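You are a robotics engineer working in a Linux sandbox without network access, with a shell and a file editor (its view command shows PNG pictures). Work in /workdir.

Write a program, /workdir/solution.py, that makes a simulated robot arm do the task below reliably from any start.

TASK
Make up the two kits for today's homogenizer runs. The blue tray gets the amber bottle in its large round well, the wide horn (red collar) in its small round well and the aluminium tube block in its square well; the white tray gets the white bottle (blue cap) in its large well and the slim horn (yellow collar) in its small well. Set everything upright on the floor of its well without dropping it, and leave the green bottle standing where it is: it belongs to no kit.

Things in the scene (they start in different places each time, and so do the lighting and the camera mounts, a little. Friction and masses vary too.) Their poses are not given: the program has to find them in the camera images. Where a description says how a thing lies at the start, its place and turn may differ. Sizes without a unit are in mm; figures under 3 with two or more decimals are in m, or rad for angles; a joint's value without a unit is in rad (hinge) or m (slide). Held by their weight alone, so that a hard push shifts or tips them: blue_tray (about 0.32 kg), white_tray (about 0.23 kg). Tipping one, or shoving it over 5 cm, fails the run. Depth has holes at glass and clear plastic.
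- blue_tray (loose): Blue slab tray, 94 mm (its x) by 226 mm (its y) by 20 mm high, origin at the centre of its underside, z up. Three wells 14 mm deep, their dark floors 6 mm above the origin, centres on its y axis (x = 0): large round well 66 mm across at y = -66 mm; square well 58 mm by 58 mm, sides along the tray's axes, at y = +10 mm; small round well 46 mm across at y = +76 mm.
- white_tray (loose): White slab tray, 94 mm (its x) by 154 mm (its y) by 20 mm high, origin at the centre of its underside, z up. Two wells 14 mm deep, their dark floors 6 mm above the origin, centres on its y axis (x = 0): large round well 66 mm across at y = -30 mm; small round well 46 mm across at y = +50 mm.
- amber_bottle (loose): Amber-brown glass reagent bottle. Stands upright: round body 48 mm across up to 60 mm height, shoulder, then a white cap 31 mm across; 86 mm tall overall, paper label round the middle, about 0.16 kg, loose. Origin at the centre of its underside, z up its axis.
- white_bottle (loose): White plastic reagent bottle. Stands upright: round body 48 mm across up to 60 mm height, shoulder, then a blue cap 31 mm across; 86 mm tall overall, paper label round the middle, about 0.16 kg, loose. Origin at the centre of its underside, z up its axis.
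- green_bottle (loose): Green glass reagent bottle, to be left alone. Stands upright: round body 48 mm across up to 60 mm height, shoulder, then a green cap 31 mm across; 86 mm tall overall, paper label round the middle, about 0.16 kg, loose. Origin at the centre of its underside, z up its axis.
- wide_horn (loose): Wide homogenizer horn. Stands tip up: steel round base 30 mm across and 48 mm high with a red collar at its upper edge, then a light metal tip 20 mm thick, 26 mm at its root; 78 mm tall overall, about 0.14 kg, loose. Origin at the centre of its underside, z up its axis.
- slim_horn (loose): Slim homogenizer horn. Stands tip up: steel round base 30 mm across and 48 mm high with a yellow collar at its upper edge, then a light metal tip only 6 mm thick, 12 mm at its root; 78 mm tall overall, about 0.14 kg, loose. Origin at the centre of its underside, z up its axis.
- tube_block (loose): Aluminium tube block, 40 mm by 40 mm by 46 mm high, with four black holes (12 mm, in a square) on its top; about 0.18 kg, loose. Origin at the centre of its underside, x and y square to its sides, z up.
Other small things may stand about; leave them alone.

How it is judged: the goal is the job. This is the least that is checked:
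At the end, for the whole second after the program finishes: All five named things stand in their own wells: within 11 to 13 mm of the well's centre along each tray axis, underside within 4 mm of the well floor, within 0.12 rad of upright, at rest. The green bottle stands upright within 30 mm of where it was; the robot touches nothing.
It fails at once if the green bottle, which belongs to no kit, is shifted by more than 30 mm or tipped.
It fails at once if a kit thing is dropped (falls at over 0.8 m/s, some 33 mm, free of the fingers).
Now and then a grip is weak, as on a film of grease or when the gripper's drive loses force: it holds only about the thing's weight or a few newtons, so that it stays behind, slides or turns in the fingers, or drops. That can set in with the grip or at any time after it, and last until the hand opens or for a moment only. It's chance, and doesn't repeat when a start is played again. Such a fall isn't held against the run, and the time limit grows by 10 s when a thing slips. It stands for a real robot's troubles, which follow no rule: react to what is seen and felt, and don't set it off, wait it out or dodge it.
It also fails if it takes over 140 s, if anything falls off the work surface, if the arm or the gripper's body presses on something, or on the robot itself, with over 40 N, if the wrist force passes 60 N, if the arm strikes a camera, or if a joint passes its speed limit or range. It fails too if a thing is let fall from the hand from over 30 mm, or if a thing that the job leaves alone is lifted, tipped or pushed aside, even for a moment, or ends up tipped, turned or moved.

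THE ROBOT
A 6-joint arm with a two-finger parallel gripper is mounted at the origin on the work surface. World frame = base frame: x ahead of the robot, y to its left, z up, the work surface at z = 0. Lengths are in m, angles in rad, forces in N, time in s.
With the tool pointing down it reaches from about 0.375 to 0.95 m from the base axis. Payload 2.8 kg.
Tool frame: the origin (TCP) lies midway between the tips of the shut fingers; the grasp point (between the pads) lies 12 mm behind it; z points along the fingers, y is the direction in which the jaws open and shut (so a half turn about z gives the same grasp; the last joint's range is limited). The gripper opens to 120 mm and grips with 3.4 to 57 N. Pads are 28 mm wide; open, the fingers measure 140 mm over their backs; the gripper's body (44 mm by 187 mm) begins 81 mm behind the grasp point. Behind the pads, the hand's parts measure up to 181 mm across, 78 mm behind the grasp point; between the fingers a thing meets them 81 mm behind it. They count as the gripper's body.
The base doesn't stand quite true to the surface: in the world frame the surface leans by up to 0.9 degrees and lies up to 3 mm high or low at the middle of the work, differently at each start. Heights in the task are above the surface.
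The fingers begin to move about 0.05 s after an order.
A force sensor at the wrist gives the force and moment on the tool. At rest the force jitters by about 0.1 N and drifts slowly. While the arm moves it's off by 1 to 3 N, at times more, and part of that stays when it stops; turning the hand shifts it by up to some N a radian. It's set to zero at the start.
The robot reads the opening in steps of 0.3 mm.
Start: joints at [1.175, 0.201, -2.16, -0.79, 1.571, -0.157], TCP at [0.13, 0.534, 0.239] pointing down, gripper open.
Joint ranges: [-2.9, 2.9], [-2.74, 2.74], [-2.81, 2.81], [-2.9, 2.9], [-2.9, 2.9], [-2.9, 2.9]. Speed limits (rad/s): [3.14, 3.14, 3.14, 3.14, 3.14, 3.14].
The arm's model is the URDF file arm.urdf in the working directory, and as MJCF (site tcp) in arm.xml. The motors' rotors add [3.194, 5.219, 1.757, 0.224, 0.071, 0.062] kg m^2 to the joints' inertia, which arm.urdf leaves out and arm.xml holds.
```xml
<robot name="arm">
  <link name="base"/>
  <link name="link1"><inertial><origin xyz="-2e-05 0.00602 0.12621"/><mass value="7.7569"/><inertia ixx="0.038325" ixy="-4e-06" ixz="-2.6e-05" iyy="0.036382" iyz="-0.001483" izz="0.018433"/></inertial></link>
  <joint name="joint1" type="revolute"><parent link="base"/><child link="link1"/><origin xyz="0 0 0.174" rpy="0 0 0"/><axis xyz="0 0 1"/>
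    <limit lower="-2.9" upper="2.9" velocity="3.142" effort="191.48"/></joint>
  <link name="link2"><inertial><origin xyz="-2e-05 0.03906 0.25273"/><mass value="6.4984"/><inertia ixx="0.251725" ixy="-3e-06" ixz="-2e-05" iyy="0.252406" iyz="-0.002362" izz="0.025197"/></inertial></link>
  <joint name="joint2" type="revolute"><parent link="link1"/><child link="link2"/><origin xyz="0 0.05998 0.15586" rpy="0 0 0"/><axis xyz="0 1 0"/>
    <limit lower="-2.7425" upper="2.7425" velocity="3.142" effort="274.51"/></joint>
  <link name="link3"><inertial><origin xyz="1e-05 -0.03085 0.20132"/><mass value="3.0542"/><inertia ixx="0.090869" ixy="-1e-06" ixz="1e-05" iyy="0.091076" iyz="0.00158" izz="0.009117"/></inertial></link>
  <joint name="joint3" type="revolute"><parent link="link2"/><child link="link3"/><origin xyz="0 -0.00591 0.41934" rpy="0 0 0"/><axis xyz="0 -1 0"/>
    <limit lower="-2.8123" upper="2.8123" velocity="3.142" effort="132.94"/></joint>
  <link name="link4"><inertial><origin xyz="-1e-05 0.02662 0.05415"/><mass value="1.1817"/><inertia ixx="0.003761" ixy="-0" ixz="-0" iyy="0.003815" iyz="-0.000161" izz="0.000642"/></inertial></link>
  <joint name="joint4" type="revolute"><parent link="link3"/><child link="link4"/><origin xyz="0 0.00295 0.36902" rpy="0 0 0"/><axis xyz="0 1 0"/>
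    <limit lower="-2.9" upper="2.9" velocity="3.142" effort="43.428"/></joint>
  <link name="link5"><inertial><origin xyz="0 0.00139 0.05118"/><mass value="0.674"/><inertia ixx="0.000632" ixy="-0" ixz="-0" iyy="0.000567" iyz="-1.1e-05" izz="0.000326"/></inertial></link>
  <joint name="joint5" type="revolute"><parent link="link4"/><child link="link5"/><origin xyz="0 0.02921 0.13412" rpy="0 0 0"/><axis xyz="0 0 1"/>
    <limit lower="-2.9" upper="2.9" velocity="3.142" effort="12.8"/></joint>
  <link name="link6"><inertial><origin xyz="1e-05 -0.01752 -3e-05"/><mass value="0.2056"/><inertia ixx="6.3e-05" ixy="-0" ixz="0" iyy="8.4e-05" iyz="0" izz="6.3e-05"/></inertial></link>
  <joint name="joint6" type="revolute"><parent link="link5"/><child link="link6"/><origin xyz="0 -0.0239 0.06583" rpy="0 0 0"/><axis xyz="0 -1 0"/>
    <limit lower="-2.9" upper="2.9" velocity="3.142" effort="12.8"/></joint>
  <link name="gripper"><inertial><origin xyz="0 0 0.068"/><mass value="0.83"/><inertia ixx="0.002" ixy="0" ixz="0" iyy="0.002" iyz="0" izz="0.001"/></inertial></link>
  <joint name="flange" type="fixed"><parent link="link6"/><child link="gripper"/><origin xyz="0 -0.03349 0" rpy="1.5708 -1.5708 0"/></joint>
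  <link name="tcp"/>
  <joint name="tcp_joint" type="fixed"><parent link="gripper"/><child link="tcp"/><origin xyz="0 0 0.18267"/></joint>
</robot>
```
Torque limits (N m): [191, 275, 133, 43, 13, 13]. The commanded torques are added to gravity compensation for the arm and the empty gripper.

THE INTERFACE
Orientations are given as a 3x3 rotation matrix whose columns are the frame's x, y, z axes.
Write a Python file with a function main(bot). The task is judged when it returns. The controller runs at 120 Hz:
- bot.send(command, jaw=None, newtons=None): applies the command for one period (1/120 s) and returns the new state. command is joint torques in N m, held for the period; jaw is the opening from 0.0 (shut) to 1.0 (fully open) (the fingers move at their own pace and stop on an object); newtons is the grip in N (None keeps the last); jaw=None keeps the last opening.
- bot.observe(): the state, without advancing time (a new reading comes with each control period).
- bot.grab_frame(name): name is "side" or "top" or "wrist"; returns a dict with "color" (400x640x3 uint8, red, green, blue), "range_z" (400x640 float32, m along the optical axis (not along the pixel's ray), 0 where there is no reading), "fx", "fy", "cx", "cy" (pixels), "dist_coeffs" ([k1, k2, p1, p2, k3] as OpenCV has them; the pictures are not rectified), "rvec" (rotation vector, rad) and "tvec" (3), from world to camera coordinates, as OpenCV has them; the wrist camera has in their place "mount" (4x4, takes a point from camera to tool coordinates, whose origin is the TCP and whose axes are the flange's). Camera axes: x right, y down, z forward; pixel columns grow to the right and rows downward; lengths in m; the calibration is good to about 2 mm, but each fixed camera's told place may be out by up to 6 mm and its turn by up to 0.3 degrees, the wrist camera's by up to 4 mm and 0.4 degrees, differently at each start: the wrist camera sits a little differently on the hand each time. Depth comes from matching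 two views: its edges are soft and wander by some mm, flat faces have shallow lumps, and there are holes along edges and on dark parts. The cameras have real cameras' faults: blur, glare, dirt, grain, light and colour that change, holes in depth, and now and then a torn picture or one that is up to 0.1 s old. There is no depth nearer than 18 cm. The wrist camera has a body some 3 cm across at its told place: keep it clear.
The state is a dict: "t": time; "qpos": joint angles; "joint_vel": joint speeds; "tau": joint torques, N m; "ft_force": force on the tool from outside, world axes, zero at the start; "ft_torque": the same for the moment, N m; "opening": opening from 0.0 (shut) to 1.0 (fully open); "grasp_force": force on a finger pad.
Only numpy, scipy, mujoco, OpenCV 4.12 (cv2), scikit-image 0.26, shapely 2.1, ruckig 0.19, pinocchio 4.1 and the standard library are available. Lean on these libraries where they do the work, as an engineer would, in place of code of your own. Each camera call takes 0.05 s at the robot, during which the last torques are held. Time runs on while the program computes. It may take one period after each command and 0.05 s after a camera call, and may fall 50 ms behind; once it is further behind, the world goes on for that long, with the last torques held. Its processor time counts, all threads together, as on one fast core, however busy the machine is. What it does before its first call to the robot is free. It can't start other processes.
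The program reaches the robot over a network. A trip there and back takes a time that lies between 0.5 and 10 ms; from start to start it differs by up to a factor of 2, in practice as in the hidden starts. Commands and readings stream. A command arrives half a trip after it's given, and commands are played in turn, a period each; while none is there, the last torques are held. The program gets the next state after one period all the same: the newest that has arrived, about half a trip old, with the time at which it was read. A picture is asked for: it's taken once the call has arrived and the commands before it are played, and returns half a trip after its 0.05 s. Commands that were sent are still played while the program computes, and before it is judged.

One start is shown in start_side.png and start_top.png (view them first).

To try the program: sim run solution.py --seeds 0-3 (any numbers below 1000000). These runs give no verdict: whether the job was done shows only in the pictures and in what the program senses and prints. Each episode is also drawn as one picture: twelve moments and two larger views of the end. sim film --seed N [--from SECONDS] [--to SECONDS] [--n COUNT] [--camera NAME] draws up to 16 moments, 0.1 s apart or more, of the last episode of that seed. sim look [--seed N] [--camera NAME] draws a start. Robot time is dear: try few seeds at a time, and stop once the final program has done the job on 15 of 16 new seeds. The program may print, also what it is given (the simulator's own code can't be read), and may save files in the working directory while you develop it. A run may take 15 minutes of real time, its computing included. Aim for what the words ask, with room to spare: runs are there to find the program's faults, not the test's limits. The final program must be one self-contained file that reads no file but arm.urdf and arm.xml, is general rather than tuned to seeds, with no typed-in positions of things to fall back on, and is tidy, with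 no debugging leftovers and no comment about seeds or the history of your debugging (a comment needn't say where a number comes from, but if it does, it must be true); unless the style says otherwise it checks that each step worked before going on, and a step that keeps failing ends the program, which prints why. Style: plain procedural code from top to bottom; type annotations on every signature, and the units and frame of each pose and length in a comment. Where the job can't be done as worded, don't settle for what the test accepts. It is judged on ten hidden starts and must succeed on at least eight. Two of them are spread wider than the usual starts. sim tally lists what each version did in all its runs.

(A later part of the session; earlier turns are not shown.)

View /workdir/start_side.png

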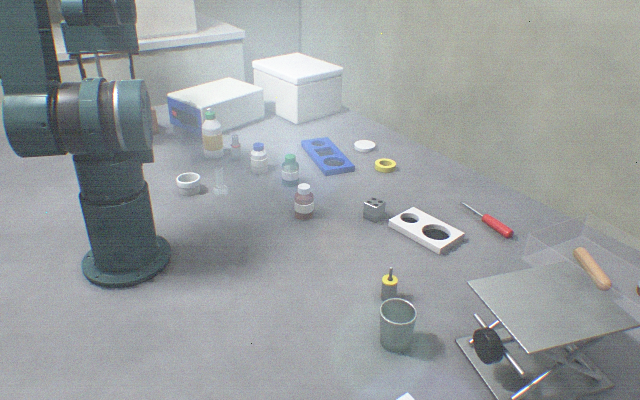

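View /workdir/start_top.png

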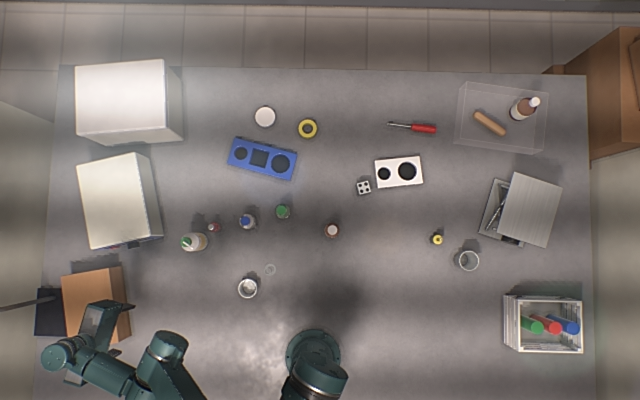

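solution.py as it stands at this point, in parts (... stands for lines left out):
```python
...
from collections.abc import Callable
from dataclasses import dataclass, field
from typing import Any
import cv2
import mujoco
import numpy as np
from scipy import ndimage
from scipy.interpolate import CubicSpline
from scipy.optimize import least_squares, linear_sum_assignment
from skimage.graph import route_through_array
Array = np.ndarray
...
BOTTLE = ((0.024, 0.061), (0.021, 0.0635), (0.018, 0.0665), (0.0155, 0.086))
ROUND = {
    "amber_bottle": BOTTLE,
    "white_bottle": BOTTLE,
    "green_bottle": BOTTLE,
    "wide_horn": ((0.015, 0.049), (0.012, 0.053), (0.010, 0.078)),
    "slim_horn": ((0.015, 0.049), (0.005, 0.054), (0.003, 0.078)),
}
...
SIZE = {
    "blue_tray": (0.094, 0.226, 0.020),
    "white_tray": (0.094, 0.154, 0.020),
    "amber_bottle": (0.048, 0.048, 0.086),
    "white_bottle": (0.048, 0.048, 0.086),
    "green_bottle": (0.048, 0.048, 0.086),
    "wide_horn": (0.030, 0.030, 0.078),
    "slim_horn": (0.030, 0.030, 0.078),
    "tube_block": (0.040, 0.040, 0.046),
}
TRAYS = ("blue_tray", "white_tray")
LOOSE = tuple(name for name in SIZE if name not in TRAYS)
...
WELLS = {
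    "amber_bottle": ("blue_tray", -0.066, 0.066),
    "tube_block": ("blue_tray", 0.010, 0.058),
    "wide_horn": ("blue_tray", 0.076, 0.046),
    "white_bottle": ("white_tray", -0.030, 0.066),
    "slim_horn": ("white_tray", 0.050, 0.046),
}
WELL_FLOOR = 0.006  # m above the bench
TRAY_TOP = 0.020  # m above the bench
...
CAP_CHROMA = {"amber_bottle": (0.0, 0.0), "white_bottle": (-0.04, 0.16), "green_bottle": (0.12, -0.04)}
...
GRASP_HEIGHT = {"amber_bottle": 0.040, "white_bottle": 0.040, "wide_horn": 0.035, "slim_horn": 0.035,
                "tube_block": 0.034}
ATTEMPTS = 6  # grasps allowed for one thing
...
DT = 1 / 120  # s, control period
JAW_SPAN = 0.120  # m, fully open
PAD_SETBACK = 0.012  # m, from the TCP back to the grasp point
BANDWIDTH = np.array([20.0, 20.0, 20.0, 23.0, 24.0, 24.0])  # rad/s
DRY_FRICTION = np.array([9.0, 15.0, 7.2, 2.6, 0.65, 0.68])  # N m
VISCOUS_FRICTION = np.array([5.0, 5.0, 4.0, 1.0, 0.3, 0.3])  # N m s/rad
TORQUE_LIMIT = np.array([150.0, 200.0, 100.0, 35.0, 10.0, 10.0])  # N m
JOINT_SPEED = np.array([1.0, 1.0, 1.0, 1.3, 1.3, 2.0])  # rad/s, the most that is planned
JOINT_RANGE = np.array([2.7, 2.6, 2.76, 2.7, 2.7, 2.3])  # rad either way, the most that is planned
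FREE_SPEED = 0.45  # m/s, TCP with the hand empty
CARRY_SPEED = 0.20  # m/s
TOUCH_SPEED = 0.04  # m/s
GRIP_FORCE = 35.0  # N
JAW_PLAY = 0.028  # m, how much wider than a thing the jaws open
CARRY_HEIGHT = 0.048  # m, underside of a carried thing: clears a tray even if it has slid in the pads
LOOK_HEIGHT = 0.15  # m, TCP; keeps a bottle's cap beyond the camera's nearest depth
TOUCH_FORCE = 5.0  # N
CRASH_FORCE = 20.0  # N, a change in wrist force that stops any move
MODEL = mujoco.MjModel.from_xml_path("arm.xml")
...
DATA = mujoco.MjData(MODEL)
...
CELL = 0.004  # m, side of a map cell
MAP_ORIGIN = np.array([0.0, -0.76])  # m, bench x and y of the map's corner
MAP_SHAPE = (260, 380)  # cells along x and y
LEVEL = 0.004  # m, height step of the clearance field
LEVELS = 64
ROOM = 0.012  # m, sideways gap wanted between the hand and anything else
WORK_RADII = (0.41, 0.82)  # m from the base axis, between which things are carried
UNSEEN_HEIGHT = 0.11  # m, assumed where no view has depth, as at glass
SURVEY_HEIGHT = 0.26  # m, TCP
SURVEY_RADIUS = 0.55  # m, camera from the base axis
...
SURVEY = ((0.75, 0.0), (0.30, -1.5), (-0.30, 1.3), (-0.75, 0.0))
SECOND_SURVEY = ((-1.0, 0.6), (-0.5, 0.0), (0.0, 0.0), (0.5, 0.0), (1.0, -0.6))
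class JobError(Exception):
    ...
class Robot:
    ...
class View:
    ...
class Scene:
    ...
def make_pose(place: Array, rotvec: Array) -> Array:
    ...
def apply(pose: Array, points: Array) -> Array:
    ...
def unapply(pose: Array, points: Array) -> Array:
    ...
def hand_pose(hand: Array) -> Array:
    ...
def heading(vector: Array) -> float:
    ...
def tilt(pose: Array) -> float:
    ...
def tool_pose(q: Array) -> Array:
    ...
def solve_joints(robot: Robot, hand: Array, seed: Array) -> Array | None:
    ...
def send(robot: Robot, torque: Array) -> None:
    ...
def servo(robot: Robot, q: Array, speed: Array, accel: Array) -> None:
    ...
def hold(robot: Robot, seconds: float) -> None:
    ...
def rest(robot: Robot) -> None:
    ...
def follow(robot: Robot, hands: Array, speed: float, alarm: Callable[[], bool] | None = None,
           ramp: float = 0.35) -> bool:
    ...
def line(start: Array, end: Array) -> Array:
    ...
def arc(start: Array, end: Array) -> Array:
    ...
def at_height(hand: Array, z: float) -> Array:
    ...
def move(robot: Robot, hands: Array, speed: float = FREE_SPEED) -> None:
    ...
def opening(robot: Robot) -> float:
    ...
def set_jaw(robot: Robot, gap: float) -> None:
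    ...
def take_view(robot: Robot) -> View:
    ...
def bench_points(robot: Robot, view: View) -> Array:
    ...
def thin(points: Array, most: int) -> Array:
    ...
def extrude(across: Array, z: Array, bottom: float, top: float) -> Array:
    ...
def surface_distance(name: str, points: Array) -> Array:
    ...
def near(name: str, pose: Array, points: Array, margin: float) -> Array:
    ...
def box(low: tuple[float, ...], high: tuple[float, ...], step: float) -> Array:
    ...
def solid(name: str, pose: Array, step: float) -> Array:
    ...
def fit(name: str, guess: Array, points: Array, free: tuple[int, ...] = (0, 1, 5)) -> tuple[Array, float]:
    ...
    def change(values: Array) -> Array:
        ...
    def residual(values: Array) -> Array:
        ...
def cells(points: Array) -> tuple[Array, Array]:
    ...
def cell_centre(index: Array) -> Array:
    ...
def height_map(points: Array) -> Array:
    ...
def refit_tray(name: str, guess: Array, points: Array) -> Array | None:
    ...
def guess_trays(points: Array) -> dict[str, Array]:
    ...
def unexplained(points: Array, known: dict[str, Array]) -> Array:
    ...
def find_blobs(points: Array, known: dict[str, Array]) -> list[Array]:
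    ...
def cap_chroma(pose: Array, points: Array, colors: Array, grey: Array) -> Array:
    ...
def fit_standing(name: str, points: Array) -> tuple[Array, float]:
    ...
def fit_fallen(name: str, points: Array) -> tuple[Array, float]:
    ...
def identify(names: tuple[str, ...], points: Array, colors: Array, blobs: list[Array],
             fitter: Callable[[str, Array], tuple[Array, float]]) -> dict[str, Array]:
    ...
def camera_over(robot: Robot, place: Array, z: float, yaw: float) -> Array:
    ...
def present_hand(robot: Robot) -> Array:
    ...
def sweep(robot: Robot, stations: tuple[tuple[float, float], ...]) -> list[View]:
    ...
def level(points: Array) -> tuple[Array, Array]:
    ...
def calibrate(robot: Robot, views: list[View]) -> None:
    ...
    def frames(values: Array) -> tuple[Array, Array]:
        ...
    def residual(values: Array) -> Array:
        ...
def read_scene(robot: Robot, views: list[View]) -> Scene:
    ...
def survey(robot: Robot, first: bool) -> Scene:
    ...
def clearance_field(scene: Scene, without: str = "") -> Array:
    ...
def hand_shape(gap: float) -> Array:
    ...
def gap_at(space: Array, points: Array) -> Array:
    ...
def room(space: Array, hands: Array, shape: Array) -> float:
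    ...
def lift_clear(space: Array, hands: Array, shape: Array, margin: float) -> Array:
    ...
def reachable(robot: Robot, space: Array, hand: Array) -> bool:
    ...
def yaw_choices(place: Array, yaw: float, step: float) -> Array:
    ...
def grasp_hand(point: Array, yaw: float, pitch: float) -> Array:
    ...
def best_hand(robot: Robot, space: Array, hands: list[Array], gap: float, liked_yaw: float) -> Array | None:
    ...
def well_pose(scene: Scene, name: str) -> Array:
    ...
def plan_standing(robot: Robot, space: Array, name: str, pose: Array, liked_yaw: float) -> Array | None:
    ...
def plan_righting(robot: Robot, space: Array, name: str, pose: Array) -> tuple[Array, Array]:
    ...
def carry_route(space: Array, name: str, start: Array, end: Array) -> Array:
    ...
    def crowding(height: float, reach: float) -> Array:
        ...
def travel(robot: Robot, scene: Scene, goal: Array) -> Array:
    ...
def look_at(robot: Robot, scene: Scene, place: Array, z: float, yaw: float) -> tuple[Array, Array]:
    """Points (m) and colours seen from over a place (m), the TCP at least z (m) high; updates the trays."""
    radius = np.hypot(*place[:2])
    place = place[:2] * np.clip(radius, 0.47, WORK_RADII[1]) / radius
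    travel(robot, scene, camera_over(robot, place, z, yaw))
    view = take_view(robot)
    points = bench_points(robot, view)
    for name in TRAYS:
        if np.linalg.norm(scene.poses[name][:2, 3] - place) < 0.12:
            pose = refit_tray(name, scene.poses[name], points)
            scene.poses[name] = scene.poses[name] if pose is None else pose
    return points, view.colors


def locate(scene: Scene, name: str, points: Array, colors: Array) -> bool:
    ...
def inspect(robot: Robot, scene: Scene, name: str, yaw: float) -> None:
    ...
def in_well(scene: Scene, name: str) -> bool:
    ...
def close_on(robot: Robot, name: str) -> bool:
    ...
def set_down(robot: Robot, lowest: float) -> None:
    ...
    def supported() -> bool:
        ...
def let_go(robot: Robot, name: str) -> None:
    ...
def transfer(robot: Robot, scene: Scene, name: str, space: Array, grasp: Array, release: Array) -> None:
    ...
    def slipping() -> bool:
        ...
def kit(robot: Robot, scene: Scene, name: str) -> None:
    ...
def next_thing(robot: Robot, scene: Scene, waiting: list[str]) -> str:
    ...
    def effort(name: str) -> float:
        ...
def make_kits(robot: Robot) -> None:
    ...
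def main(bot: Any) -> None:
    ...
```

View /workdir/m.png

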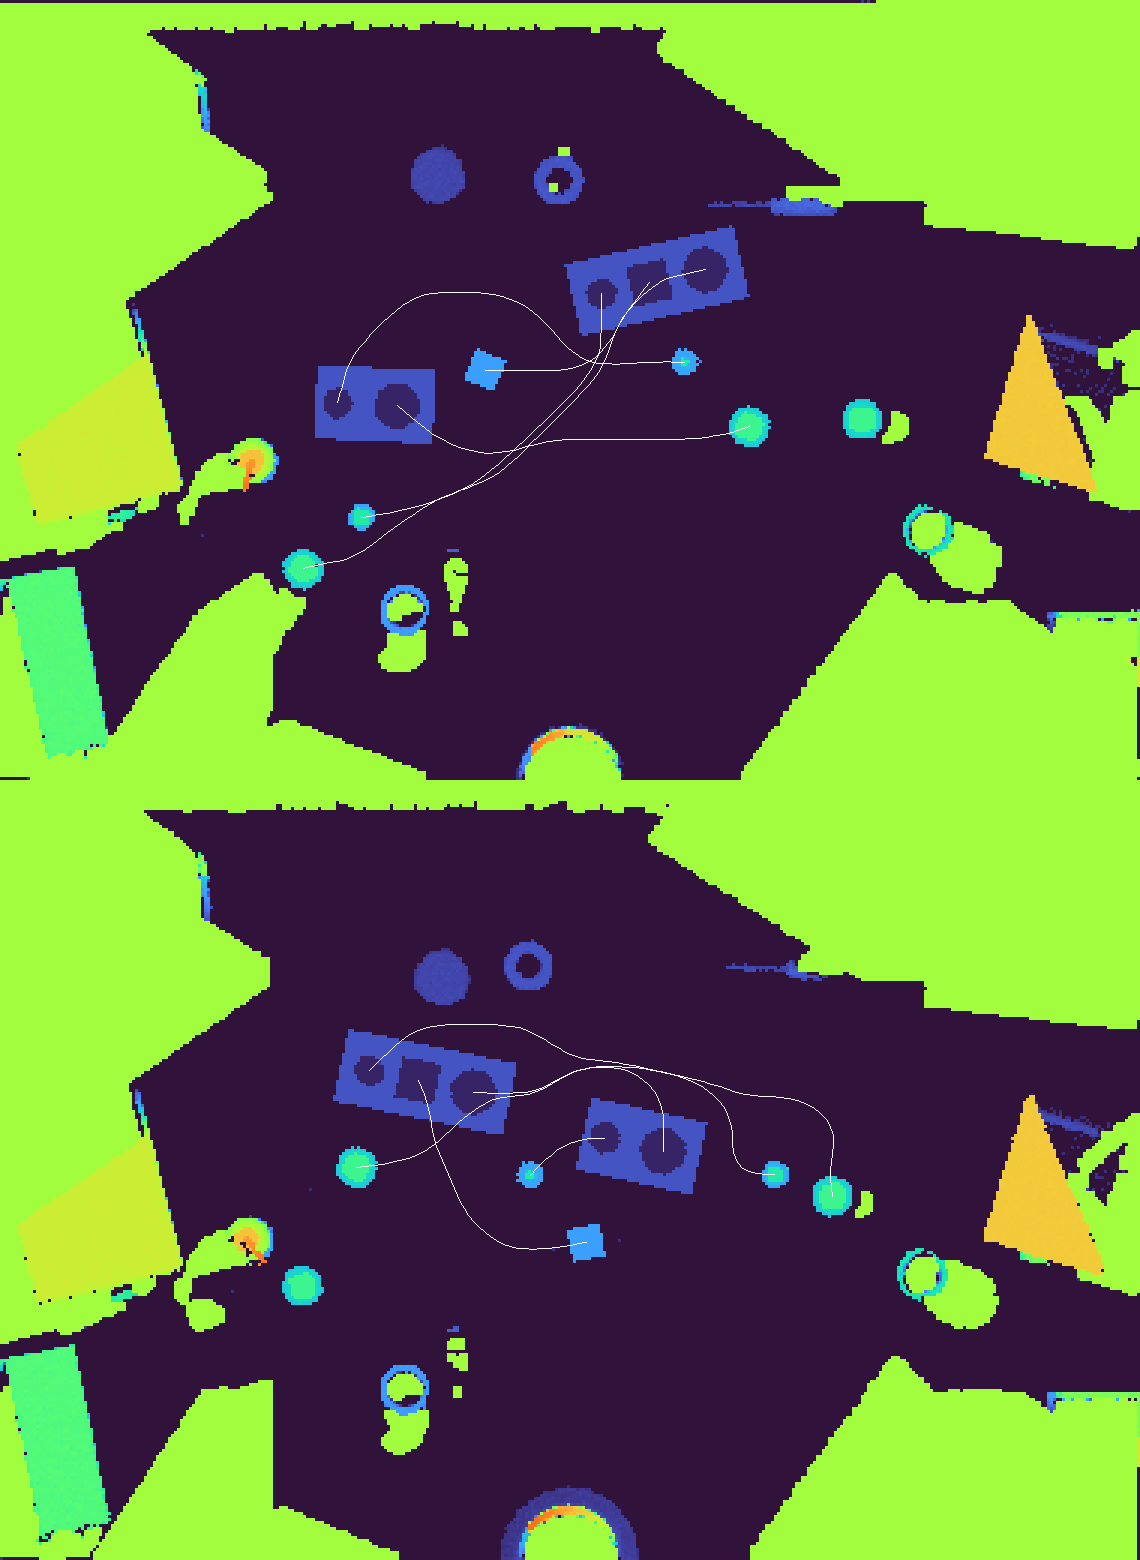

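```bash
cd /workdir; rm p1.py p2.py; python - <<'E'
s=open('solution.py').read()
s=s.replace('''    points = bench_points(robot, view)
    for name in TRAYS:
''','''    points = bench_points(robot, view)
    scene.clutter[(scene.clutter == UNSEEN_HEIGHT) & (np.abs(height_map(points)) < 0.006)] = 0.0
    for name in TRAYS:
''').replace("the TCP at least z (m) high; updates the trays.","the TCP at least z (m) high; updates the scene.")
open('solution.py','w').write(s)
E
time sim run dev.py --seeds 1-2
```

```text
seed 1: ran (69.0 s, 3.45 s of it while the program computed)
  peaks (forces smoothed over 0.04 s; joint_speed as a share of its limit): {'wrist_N': 12.56, 'joint_speed': 0.64}
  printed:
    tag 20993
    calibrated 7.3917 [ 1.5  2.9 -0.2]
    surveyed 7.7667
      carry z 0.076 (+0.00) len 0.49
      grip white_bottle t=11.2 47.2 mm 35.0 N [-4.   1.1 -0.3]
      set_down t=16.6 above limit 4.0 mm [-6.3  0.3  2.8]
    white_bottle stands in its well, off by [1.4 0.1 0.3] mm, at t = 18.7 s
      carry z 0.071 (+0.00) len 0.48
      grip wide_horn t=22.1 29.5 mm 35.0 N [-1.8 -0.5 -0.4]
      set_down t=27.6 above limit 3.3 mm [-4.4  0.   5.8]
    wide_horn stands in its well, off by [0.9 0.1 0.2] mm, at t = 29.7 s
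      carry z 0.071 (+0.00) len 0.58
      grip slim_horn t=33.0 29.5 mm 35.0 N [-4.1  0.1  0.3]
      set_down t=38.9 above limit 3.6 mm [-7.9  1.3  6.2]
    slim_horn stands in its well, off by [ 0.5 -0.4 -0.1] mm, at t = 41.0 s
      carry z 0.076 (+0.00) len 0.70
      grip amber_bottle t=45.1 47.2 mm 35.0 N [-2.8 -0.3 -0.2]
      set_down t=51.7 above limit 3.2 mm [-7.2  1.2  7.1]
    amber_bottle stands in its well, off by [ 0.1 -1.4  0.3] mm, at t = 53.8 s
      carry z 0.070 (+0.00) len 0.32
      grip tube_block t=57.5 42.3 mm 32.4 N [-4.3  1.4  0.3]
      set_down t=62.1 above limit 3.7 mm [-7.   4.3  6.1]
    tube_block stands in its well, off by [ 1.3 -0.6  0.3] mm, at t = 64.2 s
    both kits are made up at t = 67.6 s
seed 2: ran (69.28 s, 3.52 s of it while the program computed)
  peaks (forces smoothed over 0.04 s; joint_speed as a share of its limit): {'wrist_N': 12.8, 'joint_speed': 0.64}
  printed:
    tag 11026
    calibrated 7.4083 [ 2.3 -0.6  0.1]
    surveyed 7.8083
      carry z 0.076 (+0.00) len 0.61
      grip amber_bottle t=11.3 47.2 mm 35.0 N [-1.9 -0.  -0. ]
      set_down t=17.3 above limit 3.7 mm [-3.4  0.5  2.4]
    amber_bottle stands in its well, off by [ 0.9 -0.5 -0.2] mm, at t = 19.4 s
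      carry z 0.076 (+0.00) len 0.79
      grip white_bottle t=23.1 47.2 mm 35.0 N [-0.8 -0.6 -0.1]
      set_down t=30.1 above limit 3.1 mm [-4.5 -0.1  8.2]
    white_bottle stands in its well, off by [ 0.5 -0.3 -0.3] mm, at t = 32.2 s
      carry z 0.070 (+0.00) len 0.40
      grip tube_block t=35.5 41.3 mm 33.4 N [-1.3 -1.2 -0.2]
      set_down t=40.4 above limit 3.3 mm [-2.3 -0.7  2.6]
    tube_block stands in its well, off by [ 0.2  0.6 -0.1] mm, at t = 42.6 s
      carry z 0.071 (+0.00) len 0.12
      grip slim_horn t=46.1 29.5 mm 35.0 N [-1.2 -0.6 -0.3]
      set_down t=49.8 above limit 2.7 mm [-3.7  0.4  7.7]
    slim_horn stands in its well, off by [-0.2 -0.9 -0.5] mm, at t = 51.9 s
      carry z 0.071 (+0.00) len 0.72
      grip wide_horn t=55.3 29.5 mm 35.0 N [-1.9 -0.3 -0. ]
      set_down t=62.1 above limit 0.0 mm [-1.9  0.9  1.4]
    wide_horn stands in its well, off by [ 1.1 -0.5 -0.4] mm, at t = 64.3 s
    both kits are made up at t = 67.9 s
seed 1 drawn, picture: /workdir/pics/film_6_1.png
seed 2 drawn, picture: /workdir/pics/film_6_2.png
2 run

real	1m19.280s
user	0m0.026s
sys	0m0.007s
```

View /workdir/pics/film_6_2.png

```bash
cd /workdir; cat > a1.py <<'E'
from solution import *
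import pickle,sys
np.set_printoptions(precision=1,suppress=True,linewidth=190)
R=pickle.load(open(f'data/r{sys.argv[1]}.pkl','rb'));L=np.array(R['log'])
E=np.array([(tool_pose(l[13:19])-tool_pose(l[1:7]-l[7:13]*DT))[:3,3] for l in L])*1e3
print('max tcp err',np.abs(E).max(0),np.percentile(np.abs(E),95,axis=0),'q',np.abs(L[:,1:7]-L[:,7:13]*DT-L[:,13:19]).max(0)*1e3)
for a,b,st in eval(sys.argv[2]):
    for i in np.flatnonzero((L[:,0]>a)&(L[:,0]<b))[::st]:
        print('%.2f'%L[i,0],unapply(R['bench'],tool_pose(L[i,13:19])[:3,3])*1e3,'err',E[i],'F',L[i,19:22],'M',L[i,22:25]*100,L[i,25:27])
ims=[p[170:300,230:390,::-1] for t,p in R['pics']]
ims+=[ims[0]*0]*(-len(ims)%4)
cv2.imwrite('m.png',cv2.resize((np.vstack([np.hstack(ims[i:i+4]) for i in range(0,len(ims),4)])/255.)**.6*255,None,fx=2.5,fy=2.5,interpolation=cv2.INTER_CUBIC))
E
python a1.py 11026 "[(34.4,36.2,8),(39.0,40.9,7),(54.6,56.2,8),(60.6,62.6,7)]"
```

View /workdir/m.png

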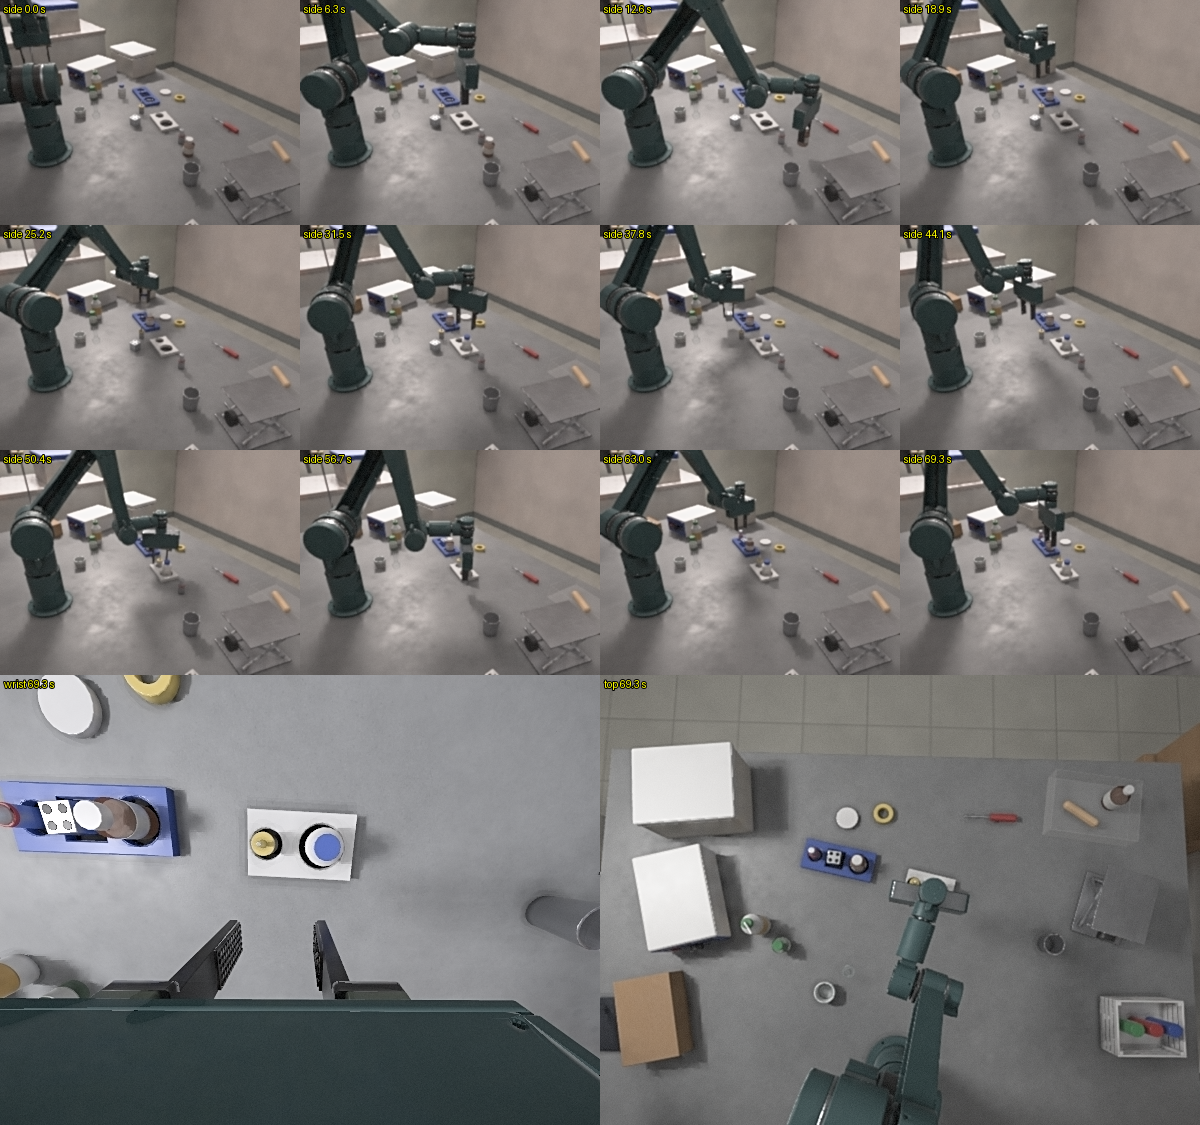

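```text
max tcp err [3.3 4.3 3.2] [2.  2.3 1.8] q [ 8.1  8.4  8.7  6.8  5.3 16.7]
34.41 [423.5 -23.2 104.3] err [ 0.2 -0.2 -0.4] F [-1.8 -0.2  1.3] M [-2.6  0.2 -1.4] [67.9  0. ]
34.48 [424.1 -23.5  96.1] err [ 0.8 -0.5 -0.7] F [-1.2 -1.1  0.1] M [-2.9 -3.6 -1.9] [67.9  0. ]
34.54 [423.8 -23.6  84.3] err [ 0.5 -0.6 -1.4] F [-1.5  0.8  0.1] M [-2.3  0.1 -1.7] [67.9  0. ]
34.61 [423.  -23.6  70.8] err [-0.3 -0.6 -1.8] F [-1.9 -0.5 -0.3] M [-3.8  0.8 -1.8] [67.9  0. ]
34.67 [422.7 -23.5  57.5] err [-0.6 -0.5 -1.8] F [-0.6 -0.9 -0.9] M [-4.8  1.  -2.1] [67.9  0. ]
34.74 [422.9 -23.2  44.6] err [-0.4 -0.2 -1.7] F [-2.7 -0.2 -1.9] M [-1.  -0.5 -1.8] [67.9  0. ]
34.81 [422.8 -23.4  33.5] err [-0.5 -0.3 -1.6] F [-0.4 -0.9 -0.3] M [-3.9  0.2 -1.1] [67.9  0. ]
34.88 [422.9 -23.3  26.1] err [-0.4 -0.3 -1.1] F [-1.2 -1.4 -0.2] M [-1.6 -0.2 -1.4] [67.9  0. ]
34.94 [423.  -23.4  22.6] err [-0.3 -0.4 -0.5] F [-1.8 -0.9 -0.7] M [-3.1 -0.2 -1.9] [67.9  0. ]
35.01 [422.9 -23.3  21.9] err [-0.4 -0.3 -0.1] F [-1.6 -0.5 -0.5] M [-2.1  0.5 -2. ] [67.9  0. ]
35.08 [423.1 -23.3  22.1] err [-0.2 -0.3  0.2] F [-1.1 -0.9 -0.2] M [-3.  -1.9 -1.6] [67.9  0. ]
35.15 [423.  -23.3  22. ] err [-0.3 -0.3  0.1] F [-1.4 -0.9 -0.4] M [-2.   0.7 -2.3] [67.5  0. ]
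35.22 [423.  -23.3  22. ] err [-0.3 -0.3  0.1] F [-1.1 -0.9 -0.2] M [-2.5 -0.7 -1.8] [56.4  0. ]
35.28 [423.  -23.2  22. ] err [-0.3 -0.2  0.1] F [-1.6 -2.4  0.7] M [-5.6  3.5 -2.1] [41.3 33.6]
35.35 [423.  -23.4  22. ] err [-0.3 -0.4  0.1] F [-1.3 -1.1 -0.2] M [-2.3  0.9 -1.4] [41.3 33.4]
35.42 [423.  -23.4  22. ] err [-0.3 -0.4  0.1] F [-1.4 -1.1 -0.2] M [-3.8  0.5 -2. ] [41.3 33.4]
35.55 [423.  -23.4  22. ] err [-0.3 -0.4  0.1] F [-1.4 -1.2 -0.2] M [-3.7  0.2 -1.4] [41.3 33.4]
35.62 [423.  -23.4  22.1] err [-0.3 -0.4 -0.1] F [-0.9 -0.7 -2.9] M [-2.6 -4.  -1.6] [41.3 33.4]
35.68 [422.9 -23.3  23.6] err [-0.4 -0.3 -0.5] F [-0.7 -0.7 -4.2] M [-2.6 -0.2 -1.3] [41.3 33.4]
35.75 [423.  -23.3  28.4] err [-0.3 -0.3  0. ] F [-0.2 -1.  -3.6] M [-2.3  0.  -1.1] [41.3 33.4]
35.82 [422.9 -23.2  36.1] err [-0.4 -0.2  0.5] F [-0.3 -1.4 -2.6] M [-1.9  0.6 -1.5] [41.3 33.4]
35.88 [423.  -23.1  45.7] err [-0.3 -0.1  1. ] F [-0.2 -0.4 -2.9] M [-1.1  0.3 -1.6] [41.3 33.4]
35.95 [423.2 -23.   55.4] err [-0.1  0.   1.2] F [-1.5 -1.5 -3.3] M [-2.  -1.2 -1.7] [41.3 33.4]
36.02 [423.3 -22.9  63. ] err [-0.   0.1  1. ] F [-0.8 -0.8 -1.1] M [-2.7  0.2 -1.7] [41.3 33.4]
36.08 [423.3 -22.9  67.7] err [0.1 0.1 0.6] F [-1.8 -0.2 -2.6] M [-1.6  1.2 -2. ] [41.3 33.4]
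36.15 [423.6 -22.9  69.8] err [0.3 0.1 0.3] F [-1.3 -0.3 -2.5] M [-2.3 -2.3 -3.3] [41.3 33.4]
39.01 [638.6 204.   70.2] err [-0.4  0.7  0.2] F [ 0.   0.3 -2.4] M [-2.9  0.8 -0.1] [41.3 33.4]
39.07 [638.6 204.   70.1] err [-0.5  0.7  0.1] F [-0.   0.2 -2.6] M [-3.5  1.1 -0.2] [41.3 33.4]
39.12 [638.6 204.   70.1] err [-0.5  0.7  0.1] F [ 0.1  0.3 -2.7] M [-2.9  0.6  0.3] [41.3 33.4]
39.25 [638.6 204.   70.1] err [-0.4  0.7  0.3] F [-0.3  0.1 -2.2] M [-4.   2.3  0.3] [41.3 33.4]
39.31 [638.5 204.   68.8] err [-0.6  0.7  0.1] F [ 0.5 -0.4 -1.5] M [-0.3 -7.6 -0.1] [41.3 33.4]
39.37 [637.  203.6  64.9] err [-2.1  0.4 -1.6] F [ 0.2 -0.7 -2. ] M [-3.6  2.9 -0.1] [41.3 33.4]
39.42 [636.4 203.5  61.9] err [-2.7  0.2 -2.3] F [-0.  -0.2 -3.3] M [-4.4  6.4  0.1] [41.3 33.4]
39.48 [637.5 203.7  60.7] err [-1.5  0.5 -1.2] F [ 0.1 -0.1 -2. ] M [-1.5 -1.3 -0.9] [41.3 33.4]
39.54 [638.4 203.8  59.1] err [-0.7  0.5 -0.5] F [ 0.4  0.3 -2.5] M [-2.3 -4.8 -0.7] [41.3 33.4]
39.60 [638.1 203.7  56.4] err [-1.   0.5 -0.8] F [-1.1 -0.5 -2.9] M [-3.4  2.9  0. ] [41.3 33.4]
39.66 [638.2 203.8  54.1] err [-0.9  0.5 -0.9] F [ 0.1 -0.8 -2.8] M [-2.9  2.6 -0.2] [41.3 33.4]
39.72 [638.7 203.8  52.2] err [-0.4  0.5 -0.5] F [ 0.  -0.3 -2.5] M [-2.4 -1.2 -0.4] [41.3 33.4]
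39.77 [638.7 203.8  49.9] err [-0.4  0.5 -0.4] F [ 0.3  0.3 -2.3] M [-3.   0.8  0.1] [41.3 33.4]
39.83 [638.6 203.8  47.4] err [-0.5  0.5 -0.6] F [ 0.2 -0.  -2.6] M [-3.1  2.3  0.1] [41.3 33.4]
39.89 [638.8 203.8  45.2] err [-0.3  0.5 -0.4] F [-0.1 -0.2 -2.6] M [-2.7  0.9 -0. ] [41.3 33.4]
39.95 [638.9 203.8  43. ] err [-0.2  0.5 -0.3] F [-0.6  0.1 -2. ] M [-2.7 -0.4 -0.3] [41.3 33.4]
40.01 [638.9 203.7  40.6] err [-0.2  0.5 -0.4] F [-0.9 -0.4 -1.9] M [-2.9  1.2 -1. ] [41.3 33.4]
40.07 [638.9 203.7  38.4] err [-0.2  0.4 -0.4] F [-0.5 -0.4 -2.1] M [-3.3  1.  -0.6] [41.3 33.4]
40.12 [639.  203.7  36.1] err [-0.1  0.4 -0.3] F [-0.1 -0.4 -2.5] M [-3.1  0.6 -0.5] [41.3 33.4]
40.18 [639.  203.7  33.8] err [-0.1  0.4 -0.3] F [-0.3 -1.2 -3.2] M [-2.4  1.5 -0.9] [41.3 33.4]
40.24 [639.  203.7  31.4] err [-0.1  0.4 -0.3] F [ 0.1 -0.1 -2.5] M [-3.4  0.9 -0.5] [41.3 33.4]
40.30 [639.  203.6  29.2] err [-0.   0.4 -0.3] F [-0.   0.4 -3. ] M [-2.6  1.  -0.1] [41.3 33.4]
40.36 [639.5 203.8  27.9] err [0.4 0.5 0.6] F [-5.1 -1.5  7.2] M [-18.8 118.9   6.3] [41.3 33.5]
40.42 [639.6 203.8  28. ] err [0.6 0.5 0.7] F [-1.7 -0.6  2. ] M [-6.1 47.3  2.3] [41.3 33.5]
40.48 [639.7 203.8  28. ] err [0.6 0.5 0.7] F [-0.5  0.1 -0.4] M [-0.6  1.3  0.3] [42.3  0. ]
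40.54 [639.8 203.7  28. ] err [0.7 0.5 0.7] F [-0.2 -0.2 -0.4] M [-3.   1.3  0.5] [52.8  0. ]
40.60 [639.7 203.7  28. ] err [0.7 0.5 0.7] F [-0.1 -0.1 -0.5] M [-2.9  1.  -0.2] [63.3  0. ]
40.66 [639.7 203.8  28. ] err [0.7 0.5 0.7] F [-0.1  0.  -0.5] M [-3.2  1.4 -0. ] [66.5  0. ]
40.72 [639.7 203.8  28. ] err [0.7 0.5 0.7] F [-0.1 -0.1 -0.3] M [-2.6  1.3 -0.2] [67.5  0. ]
40.77 [639.7 203.8  28. ] err [0.7 0.5 0.7] F [-0.1 -0.1 -0.4] M [-2.8  0.4  0.1] [67.9  0. ]
40.84 [639.7 203.8  28. ] err [0.7 0.5 0.5] F [-0.1 -0.1 -0.4] M [-2.9  0.4  0.6] [67.9  0. ]
54.61 [ 514.  -272.4   39.1] err [-0.5  0.2 -1.8] F [-1.5  0.4 -1.5] M [-3.6 -0.3 -2.4] [58.  0.]
54.67 [ 514.  -272.5   29.8] err [-0.6  0.2 -1.5] F [-0.7 -0.4 -1.1] M [-2.  -0.2 -2.1] [58.  0.]
54.74 [ 514.2 -272.7   24.7] err [-0.3 -0.1 -0.7] F [-1.5  0.5 -1. ] M [-3.2 -0.8 -3. ] [58.  0.]
54.81 [ 514.4 -272.8   22.9] err [-0.2 -0.2 -0.1] F [-2.  -0.1 -0.8] M [-3.2 -0.8 -2. ] [58.  0.]
54.88 [ 514.4 -272.8   22.8] err [-0.2 -0.2  0.2] F [-2.1 -0.1  0.1] M [-1.8  0.8 -2.2] [58.  0.]
54.95 [ 514.5 -272.9   23. ] err [-0.  -0.3  0.3] F [-2.  -0.4 -0.1] M [-3.7 -0.5 -2.5] [58.  0.]
55.02 [ 514.4 -272.8   22.9] err [-0.1 -0.2  0.2] F [-2.  -0.3 -0.4] M [-2.6  0.2 -1.6] [53.4  0. ]
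55.08 [ 514.5 -272.9   23. ] err [-0.  -0.3  0.3] F [-1.9 -0.5 -0.2] M [-3.3 -0.7 -1.9] [38.4  0. ]
55.15 [ 514.5 -272.9   22.9] err [-0.1 -0.3  0.3] F [-2.1 -0.4  0. ] M [-1.3  0.1 -2.3] [29.5 35. ]
55.23 [ 514.5 -272.9   22.9] err [-0.1 -0.2  0.3] F [-1.9 -0.4 -0. ] M [-2.7 -0.2 -2.1] [29.5 35. ]
55.29 [ 514.5 -272.9   22.9] err [-0.1 -0.3  0.3] F [-2.  -0.3 -0. ] M [-4.6 -0.7 -2.4] [29.5 35. ]
55.42 [ 514.5 -272.9   22.9] err [-0.1 -0.2  0.3] F [-1.8 -0.3  0. ] M [-4.6  0.2 -2. ] [29.5 35. ]
55.49 [ 514.2 -272.7   23.1] err [-0.3 -0.1 -0.4] F [-1.7  0.  -2.9] M [-2.1 -0.6 -2.2] [29.5 35. ]
55.56 [ 514.3 -272.7   26.1] err [-0.3 -0.1 -0.5] F [-1.7 -0.5 -3.7] M [-2.6 -0.4 -1.9] [29.5 35. ]
55.62 [ 514.6 -272.9   32.9] err [ 0.1 -0.3  0.4] F [-0.9 -1.2 -3.2] M [-3.5 -1.3 -2.3] [29.5 35. ]
55.69 [ 514.6 -272.7   41.7] err [ 0.  -0.1  0.9] F [-2.5 -0.2 -3.7] M [-2.  -0.  -1.8] [29.5 35. ]
55.76 [ 514.7 -272.6   51.7] err [ 0.1 -0.   1.2] F [-2.  -0.1 -1. ] M [-2.3  0.6 -1.7] [29.5 35. ]
55.83 [ 514.9 -272.6   60.6] err [ 0.3 -0.   1.3] F [-1.3  0.3 -0.1] M [-3.2 -1.4 -1.1] [29.5 35. ]
55.89 [ 514.7 -272.5   66.7] err [0.2 0.1 0.8] F [-2.6  0.6 -0.7] M [-1.8  1.3 -1.3] [29.5 35. ]
55.96 [ 514.9 -272.6   70. ] err [0.4 0.1 0.5] F [-2.4  0.  -1.5] M [-2.8 -1.9 -1.7] [29.5 35. ]
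56.02 [ 514.9 -272.6   71. ] err [0.4 0.  0.1] F [-2.1 -0.6 -2.1] M [-2.7  0.4 -1.7] [29.5 35. ]
56.09 [ 514.7 -272.4   70.7] err [ 0.1  0.2 -0.3] F [-1.8 -0.4 -2.3] M [-1.6 -0.3 -2.6] [29.5 35. ]
56.17 [ 514.8 -272.5   70.8] err [ 0.3  0.1 -0.2] F [-1.5 -0.3 -1.8] M [-3.3 -2.4 -1.8] [29.5 35. ]
60.62 [652.4 268.7  71.2] err [-0.7  0.8  0.2] F [-2.1  0.5 -2.1] M [-3.4 -0.8 -0.6] [29.5 35. ]
60.67 [652.5 268.7  71.1] err [-0.6  0.8  0.4] F [-2.4  0.5 -1.5] M [-4.3 -0.1 -0.7] [29.5 35. ]
60.73 [652.1 268.6  69.4] err [-0.9  0.8 -0. ] F [-1.7  0.9 -1.2] M [-2.1 -6.1 -1.3] [29.5 35. ]
60.79 [650.7 268.2  65.4] err [-2.3  0.4 -1.8] F [-1.8 -0.6 -2.5] M [-4.5  1.3 -0.7] [29.5 35. ]
60.85 [650.6 268.1  62.7] err [-2.4  0.3 -2.1] F [-2.5  0.4 -2.8] M [-4.5  4.6 -0.2] [29.5 35. ]
60.91 [652.  268.5  61.8] err [-1.1  0.7 -0.7] F [-1.7  0.7 -1. ] M [-2.2 -4.7  0.1] [29.5 35. ]
60.97 [652.3 268.5  59.9] err [-0.7  0.7 -0.4] F [-2.8  0.8 -1.4] M [-3.2 -4.4 -1.6] [29.5 35. ]
61.02 [651.8 268.4  56.9] err [-1.2  0.6 -1. ] F [-2.8  0.  -2.6] M [-4.2  2.7 -0.1] [29.5 35. ]
61.08 [652.2 268.5  54.8] err [-0.9  0.6 -0.8] F [-1.6  0.4 -1.8] M [-3.6 -0.8 -0.7] [29.5 35. ]
61.14 [652.8 268.6  53.1] err [-0.3  0.7 -0.2] F [-1.4  0.2 -1.9] M [-3.2 -4.  -0.1] [29.5 35. ]
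61.20 [652.5 268.5  50.6] err [-0.5  0.7 -0.4] F [-2.2  0.1 -1.9] M [-3.5  1.  -0.5] [29.5 35. ]
61.26 [652.5 268.5  48. ] err [-0.6  0.7 -0.6] F [-1.8  1.1 -2.6] M [-4.8  1.7 -1. ] [29.5 35. ]
61.32 [652.8 268.5  46. ] err [-0.3  0.7 -0.3] F [-1.6  1.  -2.6] M [-3.4 -2.3 -0.9] [29.5 35. ]
61.38 [652.8 268.5  43.8] err [-0.2  0.7 -0.3] F [-2.6  0.6 -1.7] M [-3.4 -0.4 -0.6] [29.5 35. ]
61.43 [652.7 268.5  41.3] err [-0.3  0.6 -0.4] F [-2.2  0.4 -2.4] M [-3.6  0.6 -0.7] [29.5 35. ]
61.49 [652.8 268.5  39. ] err [-0.2  0.6 -0.3] F [-1.5 -0.2 -2.3] M [-3.8 -0.3 -1. ] [29.5 35. ]
61.55 [652.9 268.5  36.8] err [-0.1  0.6 -0.3] F [-1.7  0.5 -1.6] M [-2.6 -1.7 -1. ] [29.5 35. ]
61.61 [652.8 268.5  34.4] err [-0.2  0.6 -0.3] F [-1.9  0.7 -2.1] M [-3.3 -0.2 -1.2] [29.5 35. ]
61.67 [652.9 268.4  32.1] err [-0.2  0.6 -0.3] F [-1.5  0.7 -2.4] M [-3.3 -0.9 -0.6] [29.5 35. ]
61.73 [653.  268.4  29.9] err [-0.1  0.6 -0.2] F [-2.3  1.  -1.6] M [-3.1 -1.4 -0.8] [29.5 35. ]
61.78 [653.2 268.6  28. ] err [0.1 0.8 0.2] F [-6.   0.4  2.6] M [-14.2  73.9  -1. ] [29.5 35. ]
61.84 [653.2 268.8  26.5] err [0.1 0.9 0.3] F [-1.8  1.4  1.4] M [ 9.3 -7.  -0.7] [29.5 35. ]
61.91 [653.4 267.9  26.6] err [0.4 0.  0.4] F [-1.9  0.5 -1.6] M [-8.9 -2.1 -1.2] [29.5 35. ]
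61.97 [653.4 268.   26.5] err [0.3 0.2 0.5] F [-2.1  0.8 -1.8] M [-5.3  0.2 -0.9] [29.5 35. ]
62.02 [653.4 268.2  26.2] err [0.4 0.4 0.9] F [-3.6  0.   3. ] M [-14.2  38.2  -0.7] [29.5 35. ]
62.08 [653.4 268.2  25.9] err [0.3 0.3 0.9] F [-2.5  0.8  2.4] M [-0.2 11.8 -1. ] [29.5 35. ]
62.15 [653.4 268.2  25.9] err [0.3 0.3 0.9] F [-1.7  0.9  1.4] M [ 0.1 -1.9 -1.4] [29.5 35. ]
62.21 [653.4 268.1  25.9] err [0.3 0.3 0.9] F [-1.7  0.7 -0.1] M [-1.9 -3.4 -1. ] [30.5  0. ]
62.27 [652.9 268.   25.4] err [-0.1  0.1  0.4] F [-1.9  0.7 -0.9] M [-4.5  0.2 -1.1] [41.  0.]
62.33 [653.  268.   25.5] err [-0.   0.2  0.5] F [-2.1  0.7 -0.5] M [-4.1 -1.5 -1.3] [52.4  0. ]
62.38 [653.2 268.1  25.7] err [0.2 0.2 0.7] F [-1.8  0.8 -0.3] M [-3.5 -1.9 -0.9] [56.4  0. ]
62.44 [653.  268.   25.5] err [-0.   0.2  0.5] F [-2.   0.7 -0.6] M [-3.1 -0.6 -0.8] [57.7  0. ]
62.50 [653.1 268.   25.5] err [0.  0.2 0.5] F [-1.8  0.6 -0.5] M [-3.1 -0.9 -0.5] [58.  0.]
62.56 [653.1 268.   25.6] err [0.1 0.2 0.6] F [-2.   0.7 -0.3] M [-3.6 -0.2 -1. ] [58.  0.]
[ WARN:0@0.468] global loadsave.cpp:1063 imwrite_ Unsupported depth image for selected encoder is fallbacked to CV_8U.
```

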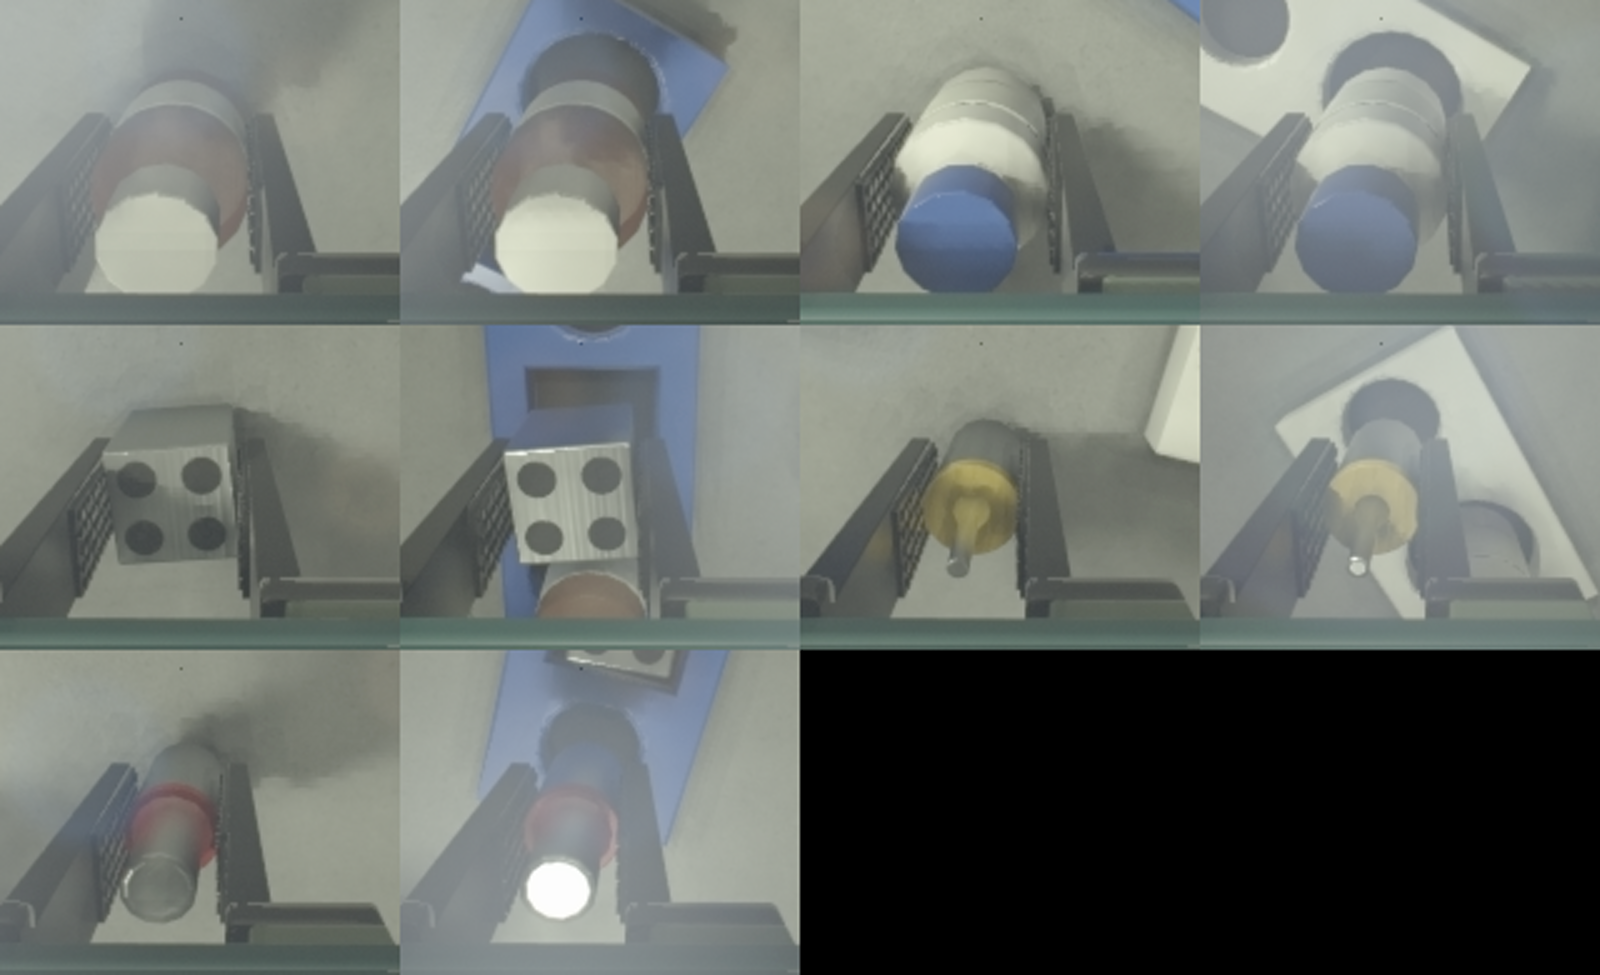

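```bash
cd /workdir; cat > a2.py <<'E'
from solution import *
import pickle,sys,glob
np.set_printoptions(precision=1,suppress=True,linewidth=190)
for fn in sorted(glob.glob('data/r*.pkl')):
    R=pickle.load(open(fn,'rb'));sc=pickle.loads(R['scene']);r=Robot(None,None,None,None,R['bench'],R['fix'])
    p=sc.poses['tube_block'];print(fn,'survey',p[:3,3]*1e3,np.degrees(heading(p[:,0]))%90)
    for t,v in R['views']:
        P=bench_points(r,v);Q=P[near('tube_block',p,P,.01)&(P[:,2]>.008)]
        if len(Q)>300 and np.linalg.norm(v.tool[:2,3]-p[:2,3])<.13:
            f,s=fit_standing('tube_block',Q);T=Q[Q[:,2]>.041][:,:2];o=cv2.minAreaRect(T.astype('f4')*1e3)
            z=(T-T.mean(0))@[1,1j]
            print('  ',t,len(Q),f[:3,3]*1e3,'%.1f'%(np.degrees(heading(f[:,0]))%90),np.r_[o[0],o[1],o[2]%90],'%.1f'%(np.degrees(np.angle(-np.mean(z**4))/4)%90),T.mean(0)*1e3)
E
python a2.py
```

```text
data/r11026.pkl survey [423.2 -21.9   0.1] 11.476925703907124
   32.175 813 [423.2 -22.   -0.1] 11.2 [426.  -21.9  35.1  40.6  13.2] 12.0 [429.4 -21.2]
   33.4417 726 [423.3 -23.   -0.1] 4.7 [423.8 -22.2  38.7  39.1  11.4] 10.0 [424.5 -21.4]
data/r20993.pkl survey [547.5 112.8   0.1] 67.26152674190872
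   3.3417 445 [548.  111.3   0.1] 59.7 [547.4 112.   37.6  37.9  67.2] 67.3 [547.4 112. ]
   55.475 837 [547.  112.3   0.4] 59.8 [547.4 112.1  39.7  37.6  66.9] 67.6 [547.4 112.1]
```

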